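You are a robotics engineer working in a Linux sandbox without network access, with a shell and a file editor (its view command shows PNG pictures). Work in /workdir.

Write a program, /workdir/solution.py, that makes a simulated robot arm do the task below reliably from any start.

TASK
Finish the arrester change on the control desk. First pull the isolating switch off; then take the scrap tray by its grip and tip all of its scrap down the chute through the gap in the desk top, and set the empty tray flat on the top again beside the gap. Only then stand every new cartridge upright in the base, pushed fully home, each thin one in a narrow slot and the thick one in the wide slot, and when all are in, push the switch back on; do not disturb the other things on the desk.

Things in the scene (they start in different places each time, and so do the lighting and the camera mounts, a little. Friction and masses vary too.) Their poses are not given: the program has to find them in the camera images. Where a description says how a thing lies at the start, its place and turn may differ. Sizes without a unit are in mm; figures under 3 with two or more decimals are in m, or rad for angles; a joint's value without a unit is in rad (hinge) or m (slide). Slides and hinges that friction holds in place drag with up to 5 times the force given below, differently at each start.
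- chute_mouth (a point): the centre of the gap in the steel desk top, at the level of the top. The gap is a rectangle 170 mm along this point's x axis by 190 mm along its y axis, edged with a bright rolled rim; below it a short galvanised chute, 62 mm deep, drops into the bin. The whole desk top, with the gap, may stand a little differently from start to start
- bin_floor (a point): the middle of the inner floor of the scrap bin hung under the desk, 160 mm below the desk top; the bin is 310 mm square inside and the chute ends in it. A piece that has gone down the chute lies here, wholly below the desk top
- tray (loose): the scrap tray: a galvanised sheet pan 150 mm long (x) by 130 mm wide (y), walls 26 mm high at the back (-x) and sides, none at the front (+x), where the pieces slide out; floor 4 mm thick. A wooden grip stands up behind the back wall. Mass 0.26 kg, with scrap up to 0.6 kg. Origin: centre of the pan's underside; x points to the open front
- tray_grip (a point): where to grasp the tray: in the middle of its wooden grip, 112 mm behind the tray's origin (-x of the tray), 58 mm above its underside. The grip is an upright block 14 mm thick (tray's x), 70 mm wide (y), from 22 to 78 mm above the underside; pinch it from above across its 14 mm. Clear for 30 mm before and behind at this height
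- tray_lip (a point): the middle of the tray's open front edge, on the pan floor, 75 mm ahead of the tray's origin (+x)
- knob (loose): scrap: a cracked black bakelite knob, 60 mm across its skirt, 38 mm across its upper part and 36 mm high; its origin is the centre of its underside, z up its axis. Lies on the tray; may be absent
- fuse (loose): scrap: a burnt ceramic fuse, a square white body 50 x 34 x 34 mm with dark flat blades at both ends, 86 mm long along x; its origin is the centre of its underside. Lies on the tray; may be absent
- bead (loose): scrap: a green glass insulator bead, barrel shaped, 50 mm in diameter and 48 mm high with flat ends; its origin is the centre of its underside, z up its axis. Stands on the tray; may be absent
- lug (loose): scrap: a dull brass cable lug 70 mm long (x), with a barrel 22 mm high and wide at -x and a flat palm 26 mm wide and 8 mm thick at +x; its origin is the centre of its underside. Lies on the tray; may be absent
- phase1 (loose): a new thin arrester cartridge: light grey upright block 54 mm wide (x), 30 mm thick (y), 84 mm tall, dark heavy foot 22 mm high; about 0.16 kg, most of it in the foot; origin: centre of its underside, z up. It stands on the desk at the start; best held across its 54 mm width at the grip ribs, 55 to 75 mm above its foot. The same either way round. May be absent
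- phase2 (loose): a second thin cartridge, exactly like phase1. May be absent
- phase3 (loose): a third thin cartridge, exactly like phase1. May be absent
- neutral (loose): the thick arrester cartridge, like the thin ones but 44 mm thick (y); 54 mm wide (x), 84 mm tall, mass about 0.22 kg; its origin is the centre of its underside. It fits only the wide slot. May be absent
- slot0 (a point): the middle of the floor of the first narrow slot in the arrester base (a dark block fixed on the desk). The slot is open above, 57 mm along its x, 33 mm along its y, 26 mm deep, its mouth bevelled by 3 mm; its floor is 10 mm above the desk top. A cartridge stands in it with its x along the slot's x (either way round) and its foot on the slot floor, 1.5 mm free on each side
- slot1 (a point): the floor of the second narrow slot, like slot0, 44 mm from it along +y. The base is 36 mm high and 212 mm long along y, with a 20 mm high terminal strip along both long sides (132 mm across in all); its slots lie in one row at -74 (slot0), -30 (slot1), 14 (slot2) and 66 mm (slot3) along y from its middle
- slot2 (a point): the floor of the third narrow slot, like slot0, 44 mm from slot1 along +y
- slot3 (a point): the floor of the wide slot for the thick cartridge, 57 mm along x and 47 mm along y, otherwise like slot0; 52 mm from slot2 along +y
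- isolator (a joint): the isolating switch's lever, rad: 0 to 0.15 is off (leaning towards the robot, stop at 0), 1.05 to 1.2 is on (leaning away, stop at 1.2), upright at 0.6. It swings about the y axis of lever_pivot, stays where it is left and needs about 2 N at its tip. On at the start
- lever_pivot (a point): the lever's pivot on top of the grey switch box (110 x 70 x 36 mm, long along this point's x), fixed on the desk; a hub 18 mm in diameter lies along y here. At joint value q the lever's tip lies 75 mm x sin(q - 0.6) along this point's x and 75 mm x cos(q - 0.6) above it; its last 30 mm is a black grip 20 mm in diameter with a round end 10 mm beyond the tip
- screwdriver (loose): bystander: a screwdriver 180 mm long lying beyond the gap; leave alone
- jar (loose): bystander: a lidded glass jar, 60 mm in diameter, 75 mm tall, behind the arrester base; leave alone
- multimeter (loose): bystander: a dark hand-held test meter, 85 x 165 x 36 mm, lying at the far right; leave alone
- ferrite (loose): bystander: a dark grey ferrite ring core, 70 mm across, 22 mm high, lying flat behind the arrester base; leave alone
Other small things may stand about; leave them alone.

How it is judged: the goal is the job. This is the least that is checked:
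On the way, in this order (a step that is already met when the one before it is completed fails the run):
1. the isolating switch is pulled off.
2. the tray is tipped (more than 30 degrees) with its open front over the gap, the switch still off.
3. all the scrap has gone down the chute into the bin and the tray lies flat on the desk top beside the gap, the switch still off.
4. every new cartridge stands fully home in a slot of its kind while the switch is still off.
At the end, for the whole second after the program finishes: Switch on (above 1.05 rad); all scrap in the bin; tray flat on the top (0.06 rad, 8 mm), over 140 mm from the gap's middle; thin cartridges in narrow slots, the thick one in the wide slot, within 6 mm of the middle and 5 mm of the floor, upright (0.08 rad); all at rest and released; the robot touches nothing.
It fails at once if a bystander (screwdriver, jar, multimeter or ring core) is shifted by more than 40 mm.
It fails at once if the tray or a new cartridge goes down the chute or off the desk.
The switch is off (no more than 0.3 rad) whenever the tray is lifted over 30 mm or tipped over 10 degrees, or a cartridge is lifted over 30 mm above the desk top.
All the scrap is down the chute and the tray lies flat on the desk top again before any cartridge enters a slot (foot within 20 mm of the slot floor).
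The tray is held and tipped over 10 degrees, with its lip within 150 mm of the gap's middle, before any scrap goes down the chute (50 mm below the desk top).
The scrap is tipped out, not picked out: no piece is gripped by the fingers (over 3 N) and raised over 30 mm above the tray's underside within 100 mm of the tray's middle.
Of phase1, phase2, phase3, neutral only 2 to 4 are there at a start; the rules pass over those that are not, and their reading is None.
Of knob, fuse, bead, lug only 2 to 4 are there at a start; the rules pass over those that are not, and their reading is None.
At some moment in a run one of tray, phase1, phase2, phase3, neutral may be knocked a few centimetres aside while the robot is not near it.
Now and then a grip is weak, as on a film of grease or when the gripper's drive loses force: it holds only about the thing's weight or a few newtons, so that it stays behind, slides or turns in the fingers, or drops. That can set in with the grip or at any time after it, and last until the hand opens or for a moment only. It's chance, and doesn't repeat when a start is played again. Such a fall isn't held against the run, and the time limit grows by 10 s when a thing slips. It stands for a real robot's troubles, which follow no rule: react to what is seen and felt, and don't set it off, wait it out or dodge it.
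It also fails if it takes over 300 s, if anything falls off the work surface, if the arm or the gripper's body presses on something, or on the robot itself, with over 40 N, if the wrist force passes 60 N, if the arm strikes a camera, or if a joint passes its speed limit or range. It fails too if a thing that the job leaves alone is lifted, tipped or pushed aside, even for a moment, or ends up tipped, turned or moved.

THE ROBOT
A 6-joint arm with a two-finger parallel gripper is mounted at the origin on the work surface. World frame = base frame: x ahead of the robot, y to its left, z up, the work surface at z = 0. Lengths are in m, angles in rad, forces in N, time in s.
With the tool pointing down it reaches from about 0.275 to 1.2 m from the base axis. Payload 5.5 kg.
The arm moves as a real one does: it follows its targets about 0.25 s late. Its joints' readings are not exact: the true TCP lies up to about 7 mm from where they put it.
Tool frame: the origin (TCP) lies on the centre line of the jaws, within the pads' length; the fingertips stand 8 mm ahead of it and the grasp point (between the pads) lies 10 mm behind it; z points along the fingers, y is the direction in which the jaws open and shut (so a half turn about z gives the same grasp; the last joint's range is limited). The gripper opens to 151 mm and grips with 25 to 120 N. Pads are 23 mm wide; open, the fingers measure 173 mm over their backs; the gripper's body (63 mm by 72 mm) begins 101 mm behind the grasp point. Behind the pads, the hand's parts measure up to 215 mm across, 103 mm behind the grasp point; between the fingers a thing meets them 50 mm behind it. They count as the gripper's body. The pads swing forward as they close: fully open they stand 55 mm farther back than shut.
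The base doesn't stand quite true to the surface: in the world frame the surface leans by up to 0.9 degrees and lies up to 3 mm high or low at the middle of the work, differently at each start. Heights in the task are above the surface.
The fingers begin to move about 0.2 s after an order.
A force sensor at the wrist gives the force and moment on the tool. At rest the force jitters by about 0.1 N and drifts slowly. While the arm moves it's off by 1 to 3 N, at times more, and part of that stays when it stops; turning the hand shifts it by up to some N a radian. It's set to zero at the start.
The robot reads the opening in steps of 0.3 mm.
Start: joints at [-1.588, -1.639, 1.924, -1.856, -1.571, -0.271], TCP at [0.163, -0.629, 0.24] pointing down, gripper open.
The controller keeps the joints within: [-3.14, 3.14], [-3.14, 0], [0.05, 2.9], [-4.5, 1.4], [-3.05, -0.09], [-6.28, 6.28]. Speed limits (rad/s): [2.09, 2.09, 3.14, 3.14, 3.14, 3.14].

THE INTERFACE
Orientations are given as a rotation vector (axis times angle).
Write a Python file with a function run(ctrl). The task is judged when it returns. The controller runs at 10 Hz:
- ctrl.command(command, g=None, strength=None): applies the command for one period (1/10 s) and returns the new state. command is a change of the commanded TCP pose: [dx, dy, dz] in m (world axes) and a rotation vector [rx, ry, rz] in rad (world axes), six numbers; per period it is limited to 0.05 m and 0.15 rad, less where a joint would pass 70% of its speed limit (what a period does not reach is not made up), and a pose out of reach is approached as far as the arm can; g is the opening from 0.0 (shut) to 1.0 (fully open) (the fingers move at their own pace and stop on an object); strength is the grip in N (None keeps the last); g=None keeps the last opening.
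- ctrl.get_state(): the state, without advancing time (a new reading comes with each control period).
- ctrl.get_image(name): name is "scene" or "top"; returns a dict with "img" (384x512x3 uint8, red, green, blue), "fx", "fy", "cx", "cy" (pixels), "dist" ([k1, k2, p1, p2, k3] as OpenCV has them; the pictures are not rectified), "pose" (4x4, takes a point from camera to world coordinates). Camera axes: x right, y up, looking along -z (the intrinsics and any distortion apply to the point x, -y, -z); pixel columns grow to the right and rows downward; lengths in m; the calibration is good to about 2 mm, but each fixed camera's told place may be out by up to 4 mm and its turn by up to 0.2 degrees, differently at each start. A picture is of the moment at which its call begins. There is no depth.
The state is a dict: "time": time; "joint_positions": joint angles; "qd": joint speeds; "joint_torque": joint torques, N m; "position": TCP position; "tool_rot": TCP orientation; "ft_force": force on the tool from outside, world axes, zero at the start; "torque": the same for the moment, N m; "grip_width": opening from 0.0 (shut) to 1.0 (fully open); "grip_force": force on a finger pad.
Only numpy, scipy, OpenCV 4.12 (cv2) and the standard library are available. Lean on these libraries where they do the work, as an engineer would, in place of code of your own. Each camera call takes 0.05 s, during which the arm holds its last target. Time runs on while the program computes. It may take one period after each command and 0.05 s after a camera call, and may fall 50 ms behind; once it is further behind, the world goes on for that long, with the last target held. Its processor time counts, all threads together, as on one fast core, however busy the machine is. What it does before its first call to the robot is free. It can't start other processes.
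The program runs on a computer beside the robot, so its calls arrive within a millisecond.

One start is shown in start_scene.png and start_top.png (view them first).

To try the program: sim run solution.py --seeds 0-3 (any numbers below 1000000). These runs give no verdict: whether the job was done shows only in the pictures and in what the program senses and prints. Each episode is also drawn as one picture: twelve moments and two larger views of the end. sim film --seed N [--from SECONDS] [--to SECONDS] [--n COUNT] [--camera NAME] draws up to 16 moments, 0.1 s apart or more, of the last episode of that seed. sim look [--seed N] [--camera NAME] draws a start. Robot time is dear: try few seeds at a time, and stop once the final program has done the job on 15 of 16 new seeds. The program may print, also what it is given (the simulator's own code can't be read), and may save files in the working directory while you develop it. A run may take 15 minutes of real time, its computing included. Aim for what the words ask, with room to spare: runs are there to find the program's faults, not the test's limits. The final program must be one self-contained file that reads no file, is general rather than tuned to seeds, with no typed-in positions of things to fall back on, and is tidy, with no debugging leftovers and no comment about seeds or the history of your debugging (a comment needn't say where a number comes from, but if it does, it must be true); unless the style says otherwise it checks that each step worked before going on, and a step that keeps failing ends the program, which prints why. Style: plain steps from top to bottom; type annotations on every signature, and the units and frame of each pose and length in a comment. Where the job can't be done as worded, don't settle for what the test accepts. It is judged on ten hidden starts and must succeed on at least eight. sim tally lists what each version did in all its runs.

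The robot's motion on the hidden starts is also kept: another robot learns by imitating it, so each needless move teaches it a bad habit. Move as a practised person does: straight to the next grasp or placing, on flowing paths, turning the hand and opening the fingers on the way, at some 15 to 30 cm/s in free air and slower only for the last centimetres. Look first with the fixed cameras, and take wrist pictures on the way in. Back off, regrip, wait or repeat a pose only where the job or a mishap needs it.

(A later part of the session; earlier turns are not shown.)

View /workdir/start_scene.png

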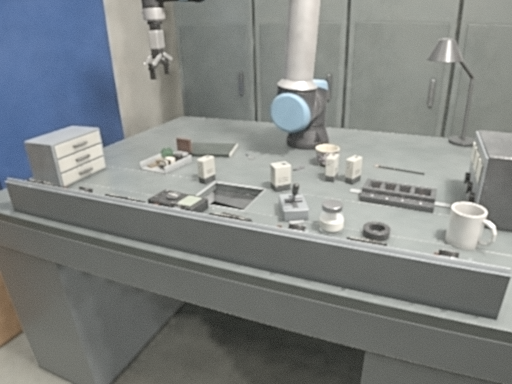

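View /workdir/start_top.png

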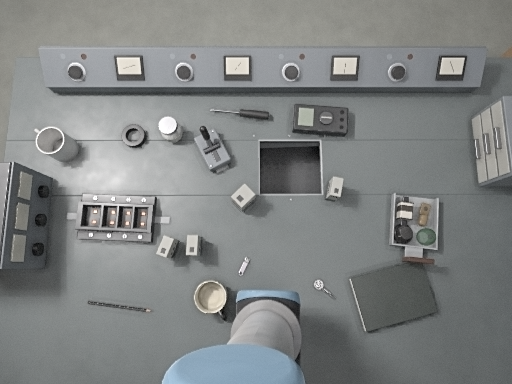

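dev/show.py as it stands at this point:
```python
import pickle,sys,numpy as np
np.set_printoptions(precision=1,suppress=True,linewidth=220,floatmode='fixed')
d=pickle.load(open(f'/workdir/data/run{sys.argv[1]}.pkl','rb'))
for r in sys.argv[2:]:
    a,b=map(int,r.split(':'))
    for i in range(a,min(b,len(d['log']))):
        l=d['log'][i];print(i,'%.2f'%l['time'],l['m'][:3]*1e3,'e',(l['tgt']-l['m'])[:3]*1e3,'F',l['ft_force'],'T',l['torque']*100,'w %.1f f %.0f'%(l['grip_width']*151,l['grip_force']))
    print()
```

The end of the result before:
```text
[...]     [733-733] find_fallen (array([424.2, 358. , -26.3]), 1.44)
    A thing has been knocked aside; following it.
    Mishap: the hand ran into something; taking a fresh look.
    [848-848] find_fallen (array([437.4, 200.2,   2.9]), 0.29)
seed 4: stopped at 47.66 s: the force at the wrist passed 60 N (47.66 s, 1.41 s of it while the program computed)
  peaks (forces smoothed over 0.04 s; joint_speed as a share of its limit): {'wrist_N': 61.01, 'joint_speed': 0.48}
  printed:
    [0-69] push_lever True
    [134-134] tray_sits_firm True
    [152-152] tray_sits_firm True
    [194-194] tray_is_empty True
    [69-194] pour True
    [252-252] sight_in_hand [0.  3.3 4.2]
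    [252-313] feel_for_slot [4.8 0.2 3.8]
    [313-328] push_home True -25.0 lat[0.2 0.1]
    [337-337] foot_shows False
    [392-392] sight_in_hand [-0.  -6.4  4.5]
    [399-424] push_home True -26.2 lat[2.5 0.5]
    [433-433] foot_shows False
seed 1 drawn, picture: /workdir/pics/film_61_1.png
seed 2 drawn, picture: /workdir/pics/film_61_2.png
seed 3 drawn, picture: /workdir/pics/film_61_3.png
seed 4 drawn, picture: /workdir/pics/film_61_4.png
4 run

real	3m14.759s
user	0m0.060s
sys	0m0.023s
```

```bash
cd /workdir; mkdir -p data/b1; cp data/run[1-4].pkl data/b1/; python3 dev/show.py 4 433:470; python3 dev/show.py 2 566:600 268:305;  python3 dev/show.py 1 280:345
```

View /workdir/pics/film_61_4.png

```text
433 45.56 [426.3 259.1 116.2] e [ 4.4 -4.1 27.0] F [ 0.5  0.4 -0.7] T [ 9.2 -0.0  0.5] w 76.0 f 0
434 45.66 [428.0 257.7 127.5] e [ 13.1 -10.9  23.6] F [-0.8  0.6  0.1] T [12.5  4.9  1.2] w 76.0 f 0
435 45.76 [433.1 253.7 137.5] e [ 23.6 -19.4  17.5] F [ 0.5  1.1 -0.7] T [15.5  6.8  0.8] w 61.7 f 0
436 45.86 [442.3 246.4 145.3] e [ 35.1 -28.8   9.7] F [-0.4 -0.3  1.1] T [15.9  8.8  1.4] w 45.5 f 0
437 45.96 [456.2 235.7 150.2] e [ 42.0 -34.6   4.8] F [-0.2  0.9  0.7] T [15.0  4.8  0.3] w 29.6 f 0
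438 46.06 [473.3 222.2 152.9] e [ 45.6 -37.8   2.1] F [-0.7  1.4  2.3] T [8.7 0.7 0.7] w 13.7 f 0
439 46.16 [492.3 207.3 154.2] e [ 47.4 -39.4   0.8] F [-1.3 -0.2  0.5] T [ 7.6 -2.9  0.9] w 0.3 f 0
440 46.26 [512.2 191.5 154.9] e [ 48.2 -40.3   0.1] F [-1.1  0.5  0.2] T [ 6.1 -6.0  1.4] w 0.0 f 0
441 46.36 [532.6 175.2 155.3] e [ 48.6 -40.6  -0.3] F [-0.9 -1.2 -0.1] T [ 3.7 -5.4  0.8] w 0.0 f 0
442 46.46 [553.0 158.9 155.4] e [ 43.9 -36.8  -3.3] F [ 1.2  1.3 -0.8] T [  0.4 -13.4   1.2] w 0.0 f 0
443 46.56 [571.9 143.6 154.4] e [ 35.5 -29.9  -8.1] F [0.8 0.7 1.2] T [ -5.4 -18.9   1.3] w 0.0 f 0
444 46.66 [587.6 130.8 151.6] e [ 25.3 -21.3 -14.0] F [1.1 0.4 0.4] T [ -7.1 -20.8   0.8] w 0.0 f 0
445 46.76 [599.2 121.3 146.3] e [ 14.1 -11.9 -20.3] F [2.1 1.2 0.3] T [ -7.7 -22.8   1.2] w 0.0 f 0
446 46.86 [606.3 115.4 138.4] e [  7.4  -6.1 -24.0] F [2.5 0.9 0.5] T [ -5.2 -18.7   0.8] w 0.0 f 0
447 46.96 [610.2 112.2 128.8] e [  5.5  -3.5 -23.0] F [ 1.6 -0.1 -0.0] T [ -2.6 -11.8   0.6] w 0.0 f 0
448 47.06 [612.8 110.5 119.2] e [  6.7  -2.7 -18.9] F [ 1.0  0.8 -0.7] T [ 0.5 -6.4  1.4] w -0.0 f 0
449 47.16 [615.6 109.3 111.0] e [  9.4  -2.9 -13.0] F [0.3 0.0 0.0] T [ 3.4 -4.8  0.8] w 0.0 f 0
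450 47.26 [619.2 108.1 105.0] e [12.6 -3.5 -5.6] F [-0.2 -0.1 -0.9] T [ 4.0 -2.3  0.7] w 0.0 f 0
451 47.36 [624.2 106.7 102.0] e [14.5 -3.9 -0.5] F [-0.1  0.5 -0.0] T [ 3.8 -3.3  0.7] w -0.0 f 0
452 47.46 [630.0 105.1 101.3] e [15.3 -4.1  2.9] F [ 1.2 -0.1 -0.4] T [ 3.5 -6.6  0.4] w 0.0 f 0
453 47.56 [636.0 103.5 102.0] e [16.0 -4.2  4.5] F [-16.4   4.2   7.9] T [148.1 610.6   1.2] w 0.0 f 8

566 59.07 [434.2 273.3 115.9] e [ 2.7 -5.3 27.2] F [-0.4  0.1  0.2] T [ 4.0 -1.3 -0.1] w 76.0 f 0
567 59.17 [435.2 271.4 127.3] e [  8.5 -14.1  23.8] F [-1.5  1.0 -0.2] T [ 8.6  3.3 -0.8] w 76.0 f 0
568 59.27 [438.6 266.2 137.4] e [ 15.4 -25.0  17.6] F [-0.9  1.7 -0.0] T [12.3  4.3 -0.5] w 61.7 f 0
569 59.37 [444.8 256.7 145.3] e [ 22.9 -37.0   9.7] F [-2.4  0.9  0.7] T [12.8  5.5 -0.6] w 45.5 f 0
570 59.47 [454.1 242.6 150.1] e [ 27.3 -44.3   4.9] F [ 0.9  0.5 -0.2] T [ 8.5  2.5 -0.1] w 29.6 f 0
571 59.57 [465.5 225.1 152.7] e [ 29.6 -48.3   2.3] F [-0.2  0.9  1.1] T [ 2.8 -0.7 -0.1] w 13.7 f 0
572 59.67 [478.1 205.6 153.9] e [ 30.6 -50.3   1.1] F [ 0.5 -1.4 -0.5] T [ 0.5 -2.2 -0.7] w 0.3 f 0
573 59.77 [491.3 185.1 154.5] e [ 31.2 -51.3   0.5] F [ 0.8 -1.6 -0.4] T [-1.1 -3.5  0.3] w 0.0 f 0
574 59.87 [504.8 164.1 154.9] e [ 31.4 -51.8   0.1] F [-0.4 -0.2  1.3] T [-2.4 -3.4  0.1] w -0.0 f 0
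575 59.97 [518.2 143.1 155.0] e [ 28.3 -46.9  -2.9] F [ 0.7 -0.7 -0.5] T [-8.6 -8.7  0.1] w -0.0 f 0
576 60.07 [530.7 123.5 154.1] e [ 22.9 -38.0  -7.8] F [-0.1  0.1  0.4] T [-13.2 -12.8   0.1] w -0.0 f 0
577 60.17 [540.9 107.1 151.3] e [ 16.4 -27.0 -13.7] F [ 0.1 -0.8  1.0] T [-17.6 -14.4   0.7] w -0.0 f 0
578 60.27 [548.5  95.0 146.1] e [  9.2 -14.9 -20.1] F [ 0.4 -1.8 -0.4] T [-19.5 -14.9   0.6] w -0.0 f 0
579 60.37 [553.2  87.6 138.3] e [  4.9  -7.5 -23.9] F [-0.2 -1.2  0.7] T [-14.4 -11.4  -0.4] w -0.0 f 0
580 60.47 [555.8  83.7 128.7] e [  4.4  -3.6 -22.9] F [0.1 0.2 1.0] T [-8.8 -5.4  0.6] w -0.0 f 0
581 60.57 [557.9  81.8 119.1] e [  6.3  -1.6 -18.9] F [ 0.2 -0.6 -0.3] T [-6.0 -2.0  0.6] w -0.0 f 0
582 60.67 [560.4  81.0 110.9] e [  9.4  -0.7 -12.9] F [-0.1  0.1 -0.1] T [-5.0 -1.6  0.0] w 0.0 f 0
583 60.77 [564.0  80.6 105.0] e [12.9 -0.3 -5.6] F [-0.1 -0.8 -0.6] T [-3.9  0.3  0.1] w -0.0 f 0
584 60.87 [569.0  80.4 102.0] e [14.9 -0.1 -0.5] F [-0.4 -0.2 -0.5] T [-3.7 -1.9  0.2] w 0.0 f 0
585 60.97 [574.3  80.4 101.1] e [16.6  0.0  3.1] F [-31.1  -0.2  27.4] T [   1.0 1152.1   15.0] w 0.0 f 15

268 28.77 [444.8 360.0  86.2] e [-0.0  0.0  0.9] F [ 0.4 -0.4 -1.0] T [-76.4 -48.8  -1.3] w 52.8 f 64
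269 28.87 [444.7 360.0  86.5] e [0.1 0.1 0.6] F [ 0.7 -0.3 -1.4] T [-76.1 -46.5  -0.2] w 52.8 f 64
270 28.97 [444.7 360.0  86.8] e [0.4 0.0 0.4] F [ 0.3 -0.3 -1.5] T [-76.9 -46.7  -0.3] w 52.8 f 64
271 29.07 [444.8 360.0  86.9] e [ 0.9 -0.0  0.3] F [ 0.4 -0.5 -1.5] T [-76.8 -45.7   0.2] w 52.8 f 64
272 29.17 [445.1 360.0  87.0] e [ 1.6 -0.1  0.2] F [ 0.2 -0.3 -1.4] T [-76.3 -45.9   0.4] w 52.8 f 64
273 29.27 [445.7 359.9  87.0] e [ 2.3 -0.2  0.1] F [ 0.2 -0.7 -1.4] T [-76.3 -46.2   0.1] w 52.8 f 64
274 29.37 [446.5 359.8  87.0] e [ 2.8 -0.3  0.1] F [ 0.3 -0.5 -1.4] T [-77.0 -46.6  -0.0] w 52.8 f 64
275 29.47 [447.6 359.7  87.0] e [ 3.0 -0.3  0.1] F [ 0.3 -0.7 -1.4] T [-75.5 -46.5   0.5] w 52.8 f 64
276 29.57 [448.8 359.6  87.0] e [ 3.1 -0.3  0.1] F [-0.2 -0.3 -1.4] T [-75.8 -47.4  -0.2] w 52.8 f 64
277 29.67 [450.0 359.4  87.0] e [ 3.2 -0.3  0.1] F [-0.5 -0.4 -1.4] T [-76.5 -47.1  -0.3] w 52.8 f 64
278 29.77 [451.2 359.3  87.0] e [ 3.2 -0.3  0.1] F [-0.6 -0.2 -1.7] T [-76.1 -48.0  -0.8] w 52.8 f 64
279 29.87 [451.9 359.2  86.8] e [ 3.8 -0.4  0.4] F [-8.5  0.2  0.9] T [-17.0 295.7  55.9] w 52.8 f 64
280 29.97 [452.1 359.1  86.4] e [-0.8  0.1  0.4] F [-13.7   0.4   4.7] T [ 23.5 533.5  97.7] w 52.8 f 64
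281 30.07 [451.9 359.2  86.4] e [-1.0  0.1  0.4] F [-7.7  1.0  0.2] T [  3.7 278.5  52.0] w 52.8 f 64
282 30.17 [451.5 359.2  86.5] e [-1.3 -0.1  0.3] F [-2.6  0.2 -1.5] T [-56.6  44.0  15.2] w 52.8 f 64
283 30.27 [451.2 359.1  86.7] e [-1.5 -0.6  0.1] F [-0.3 -0.3 -1.5] T [-75.4 -48.8  -1.4] w 52.8 f 64
284 30.37 [450.6 358.8  86.7] e [-1.0 -1.3  0.1] F [-0.2 -0.3 -1.6] T [-75.8 -46.6  -0.1] w 52.8 f 64
285 30.47 [450.0 358.3  86.7] e [-0.6 -2.1  0.1] F [-0.3 -0.5 -1.7] T [-75.5 -46.8  -0.1] w 52.8 f 64
286 30.57 [449.7 357.5  86.7] e [-0.4 -2.5  0.1] F [-0.1 -0.4 -2.1] T [-75.7 -49.1  -1.1] w 52.8 f 64
287 30.67 [449.4 356.4  86.7] e [-0.3 -2.8  0.1] F [-0.4 -0.3 -1.6] T [-76.1 -47.3   0.0] w 52.8 f 64
288 30.77 [449.2 355.3  86.7] e [-0.2 -2.9  0.1] F [ 0.2 -0.3 -1.8] T [-76.3 -47.4   0.2] w 52.8 f 64
289 30.87 [449.1 354.0  86.7] e [-0.2 -3.0  0.1] F [-0.1 -0.3 -1.6] T [-76.5 -48.2  -0.3] w 52.8 f 64
290 30.97 [448.9 352.8  86.7] e [-0.2 -3.0  0.1] F [-0.3 -0.7 -1.4] T [-76.7 -48.2   0.8] w 52.8 f 64
291 31.07 [448.8 351.5  86.7] e [-0.2 -3.0  0.1] F [ 0.2 -0.2 -2.1] T [-76.4 -48.1  -0.8] w 52.8 f 64
292 31.17 [448.6 350.2  86.7] e [-0.3 -3.0  0.1] F [ 0.1 -0.5 -1.9] T [-76.7 -47.5   0.3] w 52.8 f 64
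293 31.27 [448.5 349.3  86.8] e [-0.3 -3.4 -0.0] F [ 0.9  6.5 -2.0] T [206.0 -72.8 -26.1] w 52.8 f 64
294 31.37 [448.6 348.7  87.1] e [ 0.0  0.9 -0.3] F [ 1.2 11.6 -1.3] T [433.0 -88.9 -49.1] w 52.8 f 64
295 31.47 [448.5 349.0  87.1] e [ 0.1  1.1 -0.3] F [ 0.4  8.6 -0.1] T [311.2 -50.1 -32.7] w 52.8 f 64
296 31.57 [448.6 349.4  87.0] e [-0.1  1.4 -0.4] F [ 0.2  3.9 -0.3] T [116.4 -50.6 -16.5] w 52.8 f 64
297 31.67 [448.5 349.9  86.8] e [-0.5  2.1 -0.7] F [ 0.7  0.6 -1.2] T [-25.8 -57.7  -5.0] w 52.8 f 64
298 31.77 [448.3 350.5  86.4] e [-0.8  2.5 -0.9] F [ 0.4 -0.8 -2.0] T [-77.8 -48.3   0.1] w 52.8 f 64
299 31.87 [447.9 351.5  85.9] e [-1.3  3.1 -1.3] F [ 0.3 -0.3 -2.1] T [-73.6 -46.4  -0.8] w 52.8 f 64
300 31.97 [447.3 352.7  85.2] e [-1.5  3.4 -1.6] F [-0.5 -0.3 -2.4] T [-64.4 -42.0  -0.8] w 52.8 f 64
301 32.07 [446.5 354.0  84.4] e [-1.6  3.6 -1.6] F [ 0.0 -0.3 -2.0] T [-54.8 -36.1  -1.0] w 52.8 f 64
302 32.17 [445.7 355.4  83.4] e [-1.6  3.7 -1.6] F [-0.1  0.4 -1.8] T [-43.5 -30.2  -0.5] w 52.8 f 64
303 32.27 [444.9 356.8  82.5] e [-1.4  3.4 -1.6] F [ 0.5 -0.1 -1.4] T [-31.2 -22.9  -1.1] w 52.8 f 64
304 32.37 [444.1 358.2  81.6] e [-1.1  2.8 -1.7] F [ 0.4  0.3 -1.3] T [-19.6 -16.5   1.0] w 52.8 f 64

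280 30.07 [448.5 436.2  97.3] e [ 0.1  0.1 -2.0] F [-0.3  0.7 -1.1] T [-53.1 -66.0   2.2] w 53.6 f 17
281 30.17 [448.5 436.3  96.3] e [ 0.1  0.1 -2.1] F [-0.5  0.7 -1.5] T [-52.8 -67.1   1.3] w 53.6 f 17
282 30.27 [448.5 436.2  95.4] e [ 0.1  0.1 -2.2] F [-0.1  1.0 -1.4] T [-53.5 -65.8   1.5] w 53.6 f 17
283 30.37 [448.5 436.2  94.4] e [ 0.1  0.1 -2.2] F [ 0.0  1.0 -1.3] T [-53.6 -65.5   1.9] w 53.6 f 17
284 30.47 [448.5 436.2  93.4] e [ 0.1  0.1 -2.2] F [ 0.3  1.1 -1.5] T [-53.7 -66.7   0.9] w 53.6 f 17
285 30.57 [448.5 436.2  92.4] e [ 0.1  0.1 -2.2] F [ 0.3  1.0 -1.5] T [-53.2 -66.3   0.5] w 53.6 f 17
286 30.67 [448.5 436.2  91.5] e [ 0.1  0.1 -2.3] F [-0.2  1.4 -1.4] T [-53.3 -66.2   1.0] w 53.6 f 17
287 30.77 [448.5 436.2  90.5] e [ 0.1  0.1 -2.2] F [-0.7  1.3 -1.7] T [-53.5 -65.6   1.1] w 53.6 f 17
288 30.87 [448.5 436.2  89.5] e [ 0.1  0.1 -2.3] F [-0.2  0.6 -1.3] T [-52.6 -67.4   1.1] w 53.6 f 17
289 30.97 [448.6 436.3  88.6] e [ 0.0  0.0 -2.4] F [-0.0 -0.1  1.4] T [-68.8 -37.9   7.5] w 53.6 f 17
290 31.07 [448.6 436.3  87.7] e [-0.0  0.0 -2.4] F [-0.4 -0.1  1.6] T [-69.7 -35.0   9.1] w 53.6 f 17
291 31.17 [448.6 436.3  86.6] e [-0.0  0.0 -2.4] F [-0.7  0.2  1.9] T [-59.3 -28.9   8.1] w 53.6 f 16
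292 31.27 [448.6 436.3  85.8] e [ 0.0 -0.0  1.2] F [-0.4  0.4  1.8] T [-51.6 -31.8   5.8] w 53.6 f 16
293 31.37 [448.6 436.3  85.8] e [0.1 0.0 1.4] F [-0.1  0.8 -0.5] T [-50.3 -66.7   0.6] w 53.6 f 16
294 31.47 [448.5 436.2  86.3] e [0.1 0.1 1.3] F [-0.3  0.6 -1.2] T [-53.2 -65.9   1.6] w 53.6 f 16
295 31.57 [448.5 436.2  86.8] e [0.1 0.1 1.1] F [-0.3  0.5 -1.3] T [-53.0 -66.0   0.7] w 53.6 f 16
296 31.67 [448.5 436.3  87.2] e [0.1 0.0 0.7] F [-0.4  0.5 -1.5] T [-52.6 -66.1   1.5] w 53.6 f 16
297 31.77 [448.5 436.3  87.5] e [0.4 0.1 0.4] F [-0.4  0.5 -1.4] T [-52.5 -65.4   1.5] w 53.6 f 16
298 31.87 [448.6 436.3  87.6] e [0.9 0.2 0.3] F [-0.6  0.7 -1.2] T [-53.6 -64.8   2.2] w 53.6 f 16
299 31.97 [449.0 436.3  87.7] e [1.6 0.3 0.2] F [-0.7  1.0 -1.5] T [-53.7 -64.5   1.5] w 53.6 f 16
300 32.07 [449.5 436.4  87.7] e [2.3 0.4 0.2] F [-0.5  0.8 -1.6] T [-53.9 -64.6   1.4] w 53.6 f 16
301 32.17 [450.4 436.6  87.7] e [2.7 0.5 0.1] F [-0.6  0.7 -1.4] T [-53.6 -65.0   2.2] w 53.6 f 16
302 32.27 [451.4 436.7  87.7] e [3.0 0.6 0.2] F [-0.8  0.6 -1.3] T [-53.5 -65.7   1.3] w 53.6 f 17
303 32.37 [452.6 437.0  87.7] e [3.1 0.6 0.1] F [-0.5  1.0 -1.5] T [-53.2 -65.6   1.4] w 53.6 f 17
304 32.47 [453.8 437.2  87.7] e [3.1 0.6 0.1] F [-0.6  0.8 -1.2] T [-53.0 -65.9   1.5] w 53.6 f 17
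305 32.57 [455.0 437.4  87.7] e [3.2 0.6 0.1] F [-0.6  0.6 -1.4] T [-53.3 -65.8   2.6] w 53.6 f 17
306 32.67 [456.3 437.6  87.7] e [3.2 0.6 0.1] F [-0.5  0.7 -1.4] T [-53.0 -66.4   2.7] w 53.6 f 17
307 32.77 [457.6 437.8  87.7] e [3.2 0.6 0.1] F [-1.0  0.8 -0.9] T [-53.0 -65.9   2.9] w 53.6 f 17
308 32.87 [458.8 438.1  87.7] e [3.2 0.6 0.1] F [-0.4  0.9 -1.0] T [-52.9 -66.0   1.8] w 53.6 f 17
309 32.97 [460.1 438.3  87.7] e [3.2 0.6 0.1] F [-1.8  0.5 -0.3] T [-58.1 -10.9   7.1] w 53.6 f 17
310 33.07 [460.7 438.4  87.5] e [-0.8 -0.2  0.2] F [-6.3 -0.2  0.8] T [-80.9 184.4  35.3] w 53.6 f 17
311 33.17 [460.4 438.4  87.4] e [-0.9 -0.2  0.3] F [-4.3  0.2 -0.1] T [-70.4  89.9  23.1] w 53.6 f 17
312 33.27 [460.1 438.3  87.5] e [-0.8 -0.5  0.2] F [-1.4  0.4 -1.0] T [-56.5 -18.2   7.7] w 53.6 f 17
313 33.37 [459.8 438.0  87.6] e [-0.7 -0.9  0.2] F [-0.6  0.6 -1.2] T [-52.2 -66.2   1.0] w 53.6 f 17
314 33.47 [459.5 437.7  87.6] e [-0.2 -1.5  0.1] F [-0.5  0.8 -1.3] T [-52.4 -64.9   2.1] w 53.6 f 17
315 33.57 [459.3 437.1  87.6] e [ 0.2 -2.2  0.1] F [-1.0  1.0 -1.4] T [-52.3 -65.5   2.7] w 53.6 f 17
316 33.67 [459.3 436.2  87.6] e [ 0.4 -2.6  0.1] F [-0.6  1.0 -1.4] T [-52.6 -66.0   1.2] w 53.6 f 17
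317 33.77 [459.4 435.1  87.6] e [ 0.5 -2.8  0.1] F [-0.0  1.0 -1.7] T [-43.6 -64.8   0.6] w 53.6 f 17
318 33.87 [459.6 434.0  87.6] e [ 0.6 -2.9  0.1] F [-0.5  1.3 -1.5] T [-43.7 -63.1   0.3] w 53.6 f 17
319 33.97 [459.8 432.7  87.6] e [ 0.6 -3.0  0.1] F [-0.2  0.7 -1.6] T [-41.8 -63.9   0.3] w 53.6 f 17
320 34.07 [460.0 431.5  87.6] e [ 0.6 -3.0  0.1] F [-0.1  0.6 -1.4] T [-40.6 -63.4   0.2] w 53.6 f 17
321 34.17 [460.2 430.2  87.6] e [ 0.6 -3.0  0.1] F [-0.2  1.0 -1.6] T [-38.2 -63.5  -0.5] w 53.6 f 17
322 34.27 [460.4 429.0  87.6] e [ 0.7 -3.0  0.1] F [-0.6  1.2 -1.2] T [-36.7 -63.5  -0.1] w 53.6 f 17
323 34.37 [460.7 427.7  87.6] e [ 0.6 -3.0  0.1] F [-0.5  0.7 -0.9] T [-35.5 -63.4  -0.4] w 53.6 f 17
324 34.47 [460.9 426.5  87.6] e [ 0.6 -3.1  0.1] F [-1.2  2.9 -0.5] T [ 55.0 -35.9  -7.8] w 52.8 f 66
325 34.57 [461.0 425.8  87.8] e [-0.2  0.9 -0.2] F [-1.9  7.2  0.4] T [235.2   3.9 -23.9] w 52.8 f 66
326 34.67 [461.0 426.0  87.8] e [-0.2  1.0 -0.2] F [-2.2  5.8  1.1] T [178.3  12.4 -16.1] w 52.8 f 66
327 34.77 [460.9 426.4  87.7] e [-0.5  1.2 -0.3] F [-1.0  3.0  0.3] T [ 67.4 -35.3  -8.5] w 52.8 f 67
328 34.87 [460.7 426.8  87.5] e [-0.9  1.6 -0.5] F [-0.0  1.3 -1.2] T [ -9.7 -61.9  -3.3] w 52.8 f 67
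329 34.97 [460.3 427.4  87.2] e [-1.4  1.9 -0.8] F [-0.0  0.2 -0.9] T [-49.9 -66.4   0.8] w 52.8 f 67
330 35.07 [459.7 428.1  86.8] e [-2.0  2.4 -1.1] F [ 0.3  0.1 -1.4] T [-60.0 -66.4   1.8] w 52.8 f 66
331 35.17 [458.9 428.9  86.2] e [-2.3  2.7 -1.2] F [ 0.1 -1.3 -0.9] T [-93.9 -67.6   4.4] w 52.8 f 66
332 35.27 [457.8 429.8  85.5] e [-2.5  3.0 -1.2] F [ 0.2 -1.7 -1.5] T [-128.6  -67.8    6.0] w 52.8 f 66
333 35.37 [456.7 430.8  84.7] e [-2.6  3.1 -1.2] F [ 0.2 -2.0 -1.5] T [-160.1  -65.8    7.1] w 52.8 f 66
334 35.47 [455.6 431.8  84.0] e [-2.3  3.0 -1.3] F [ 0.7 -3.0 -0.0] T [-185.5  -72.9    5.4] w 52.8 f 66
335 35.57 [454.6 432.8  83.2] e [-1.9  2.6 -1.4] F [ 0.8 -4.1 -0.6] T [-214.2  -87.0    3.7] w 52.8 f 67
336 35.67 [453.7 433.7  82.5] e [-1.4  2.0 -2.1] F [ 2.0 -4.5 -0.2] T [-241.7  -94.7    1.1] w 52.8 f 67
337 35.77 [453.1 434.3  81.6] e [-0.8  1.4 -3.2] F [ 1.2 -5.0  0.4] T [-264.0  -96.1   -1.3] w 52.8 f 67
338 35.87 [452.8 434.6  80.2] e [-0.4  1.0 -4.4] F [ 1.5 -5.1  0.1] T [-277.7  -92.5   -2.0] w 52.8 f 67
339 35.97 [452.6 434.9  78.4] e [-0.3  0.8 -5.6] F [ 1.2 -5.6  0.7] T [-280.1  -86.3   -3.0] w 52.8 f 67
340 36.07 [452.5 435.0  76.2] e [-0.2  0.7 -6.3] F [ 1.5 -5.5  0.0] T [-277.6  -85.1   -2.9] w 52.8 f 67
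341 36.17 [452.6 435.2  73.7] e [-0.2  0.5 -6.3] F [-0.7 -4.2  5.7] T [-236.3   -8.5  -13.6] w 52.8 f 67
342 36.27 [452.9 435.5  72.0] e [-0.3 -0.4  2.8] F [-4.0 -2.8 16.6] T [-228.4  132.8  -23.3] w 52.8 f 68
343 36.37 [452.8 435.4  72.0] e [-0.3 -0.3  4.8] F [ 5.5  2.9 -8.8] T [  32.0 -279.4  -25.0] w 52.8 f 66
344 36.47 [452.5 435.0  73.4] e [0.1 0.1 6.5] F [ 1.4 -1.3 -5.7] T [ -94.4 -110.3  -16.4] w 52.8 f 66
```

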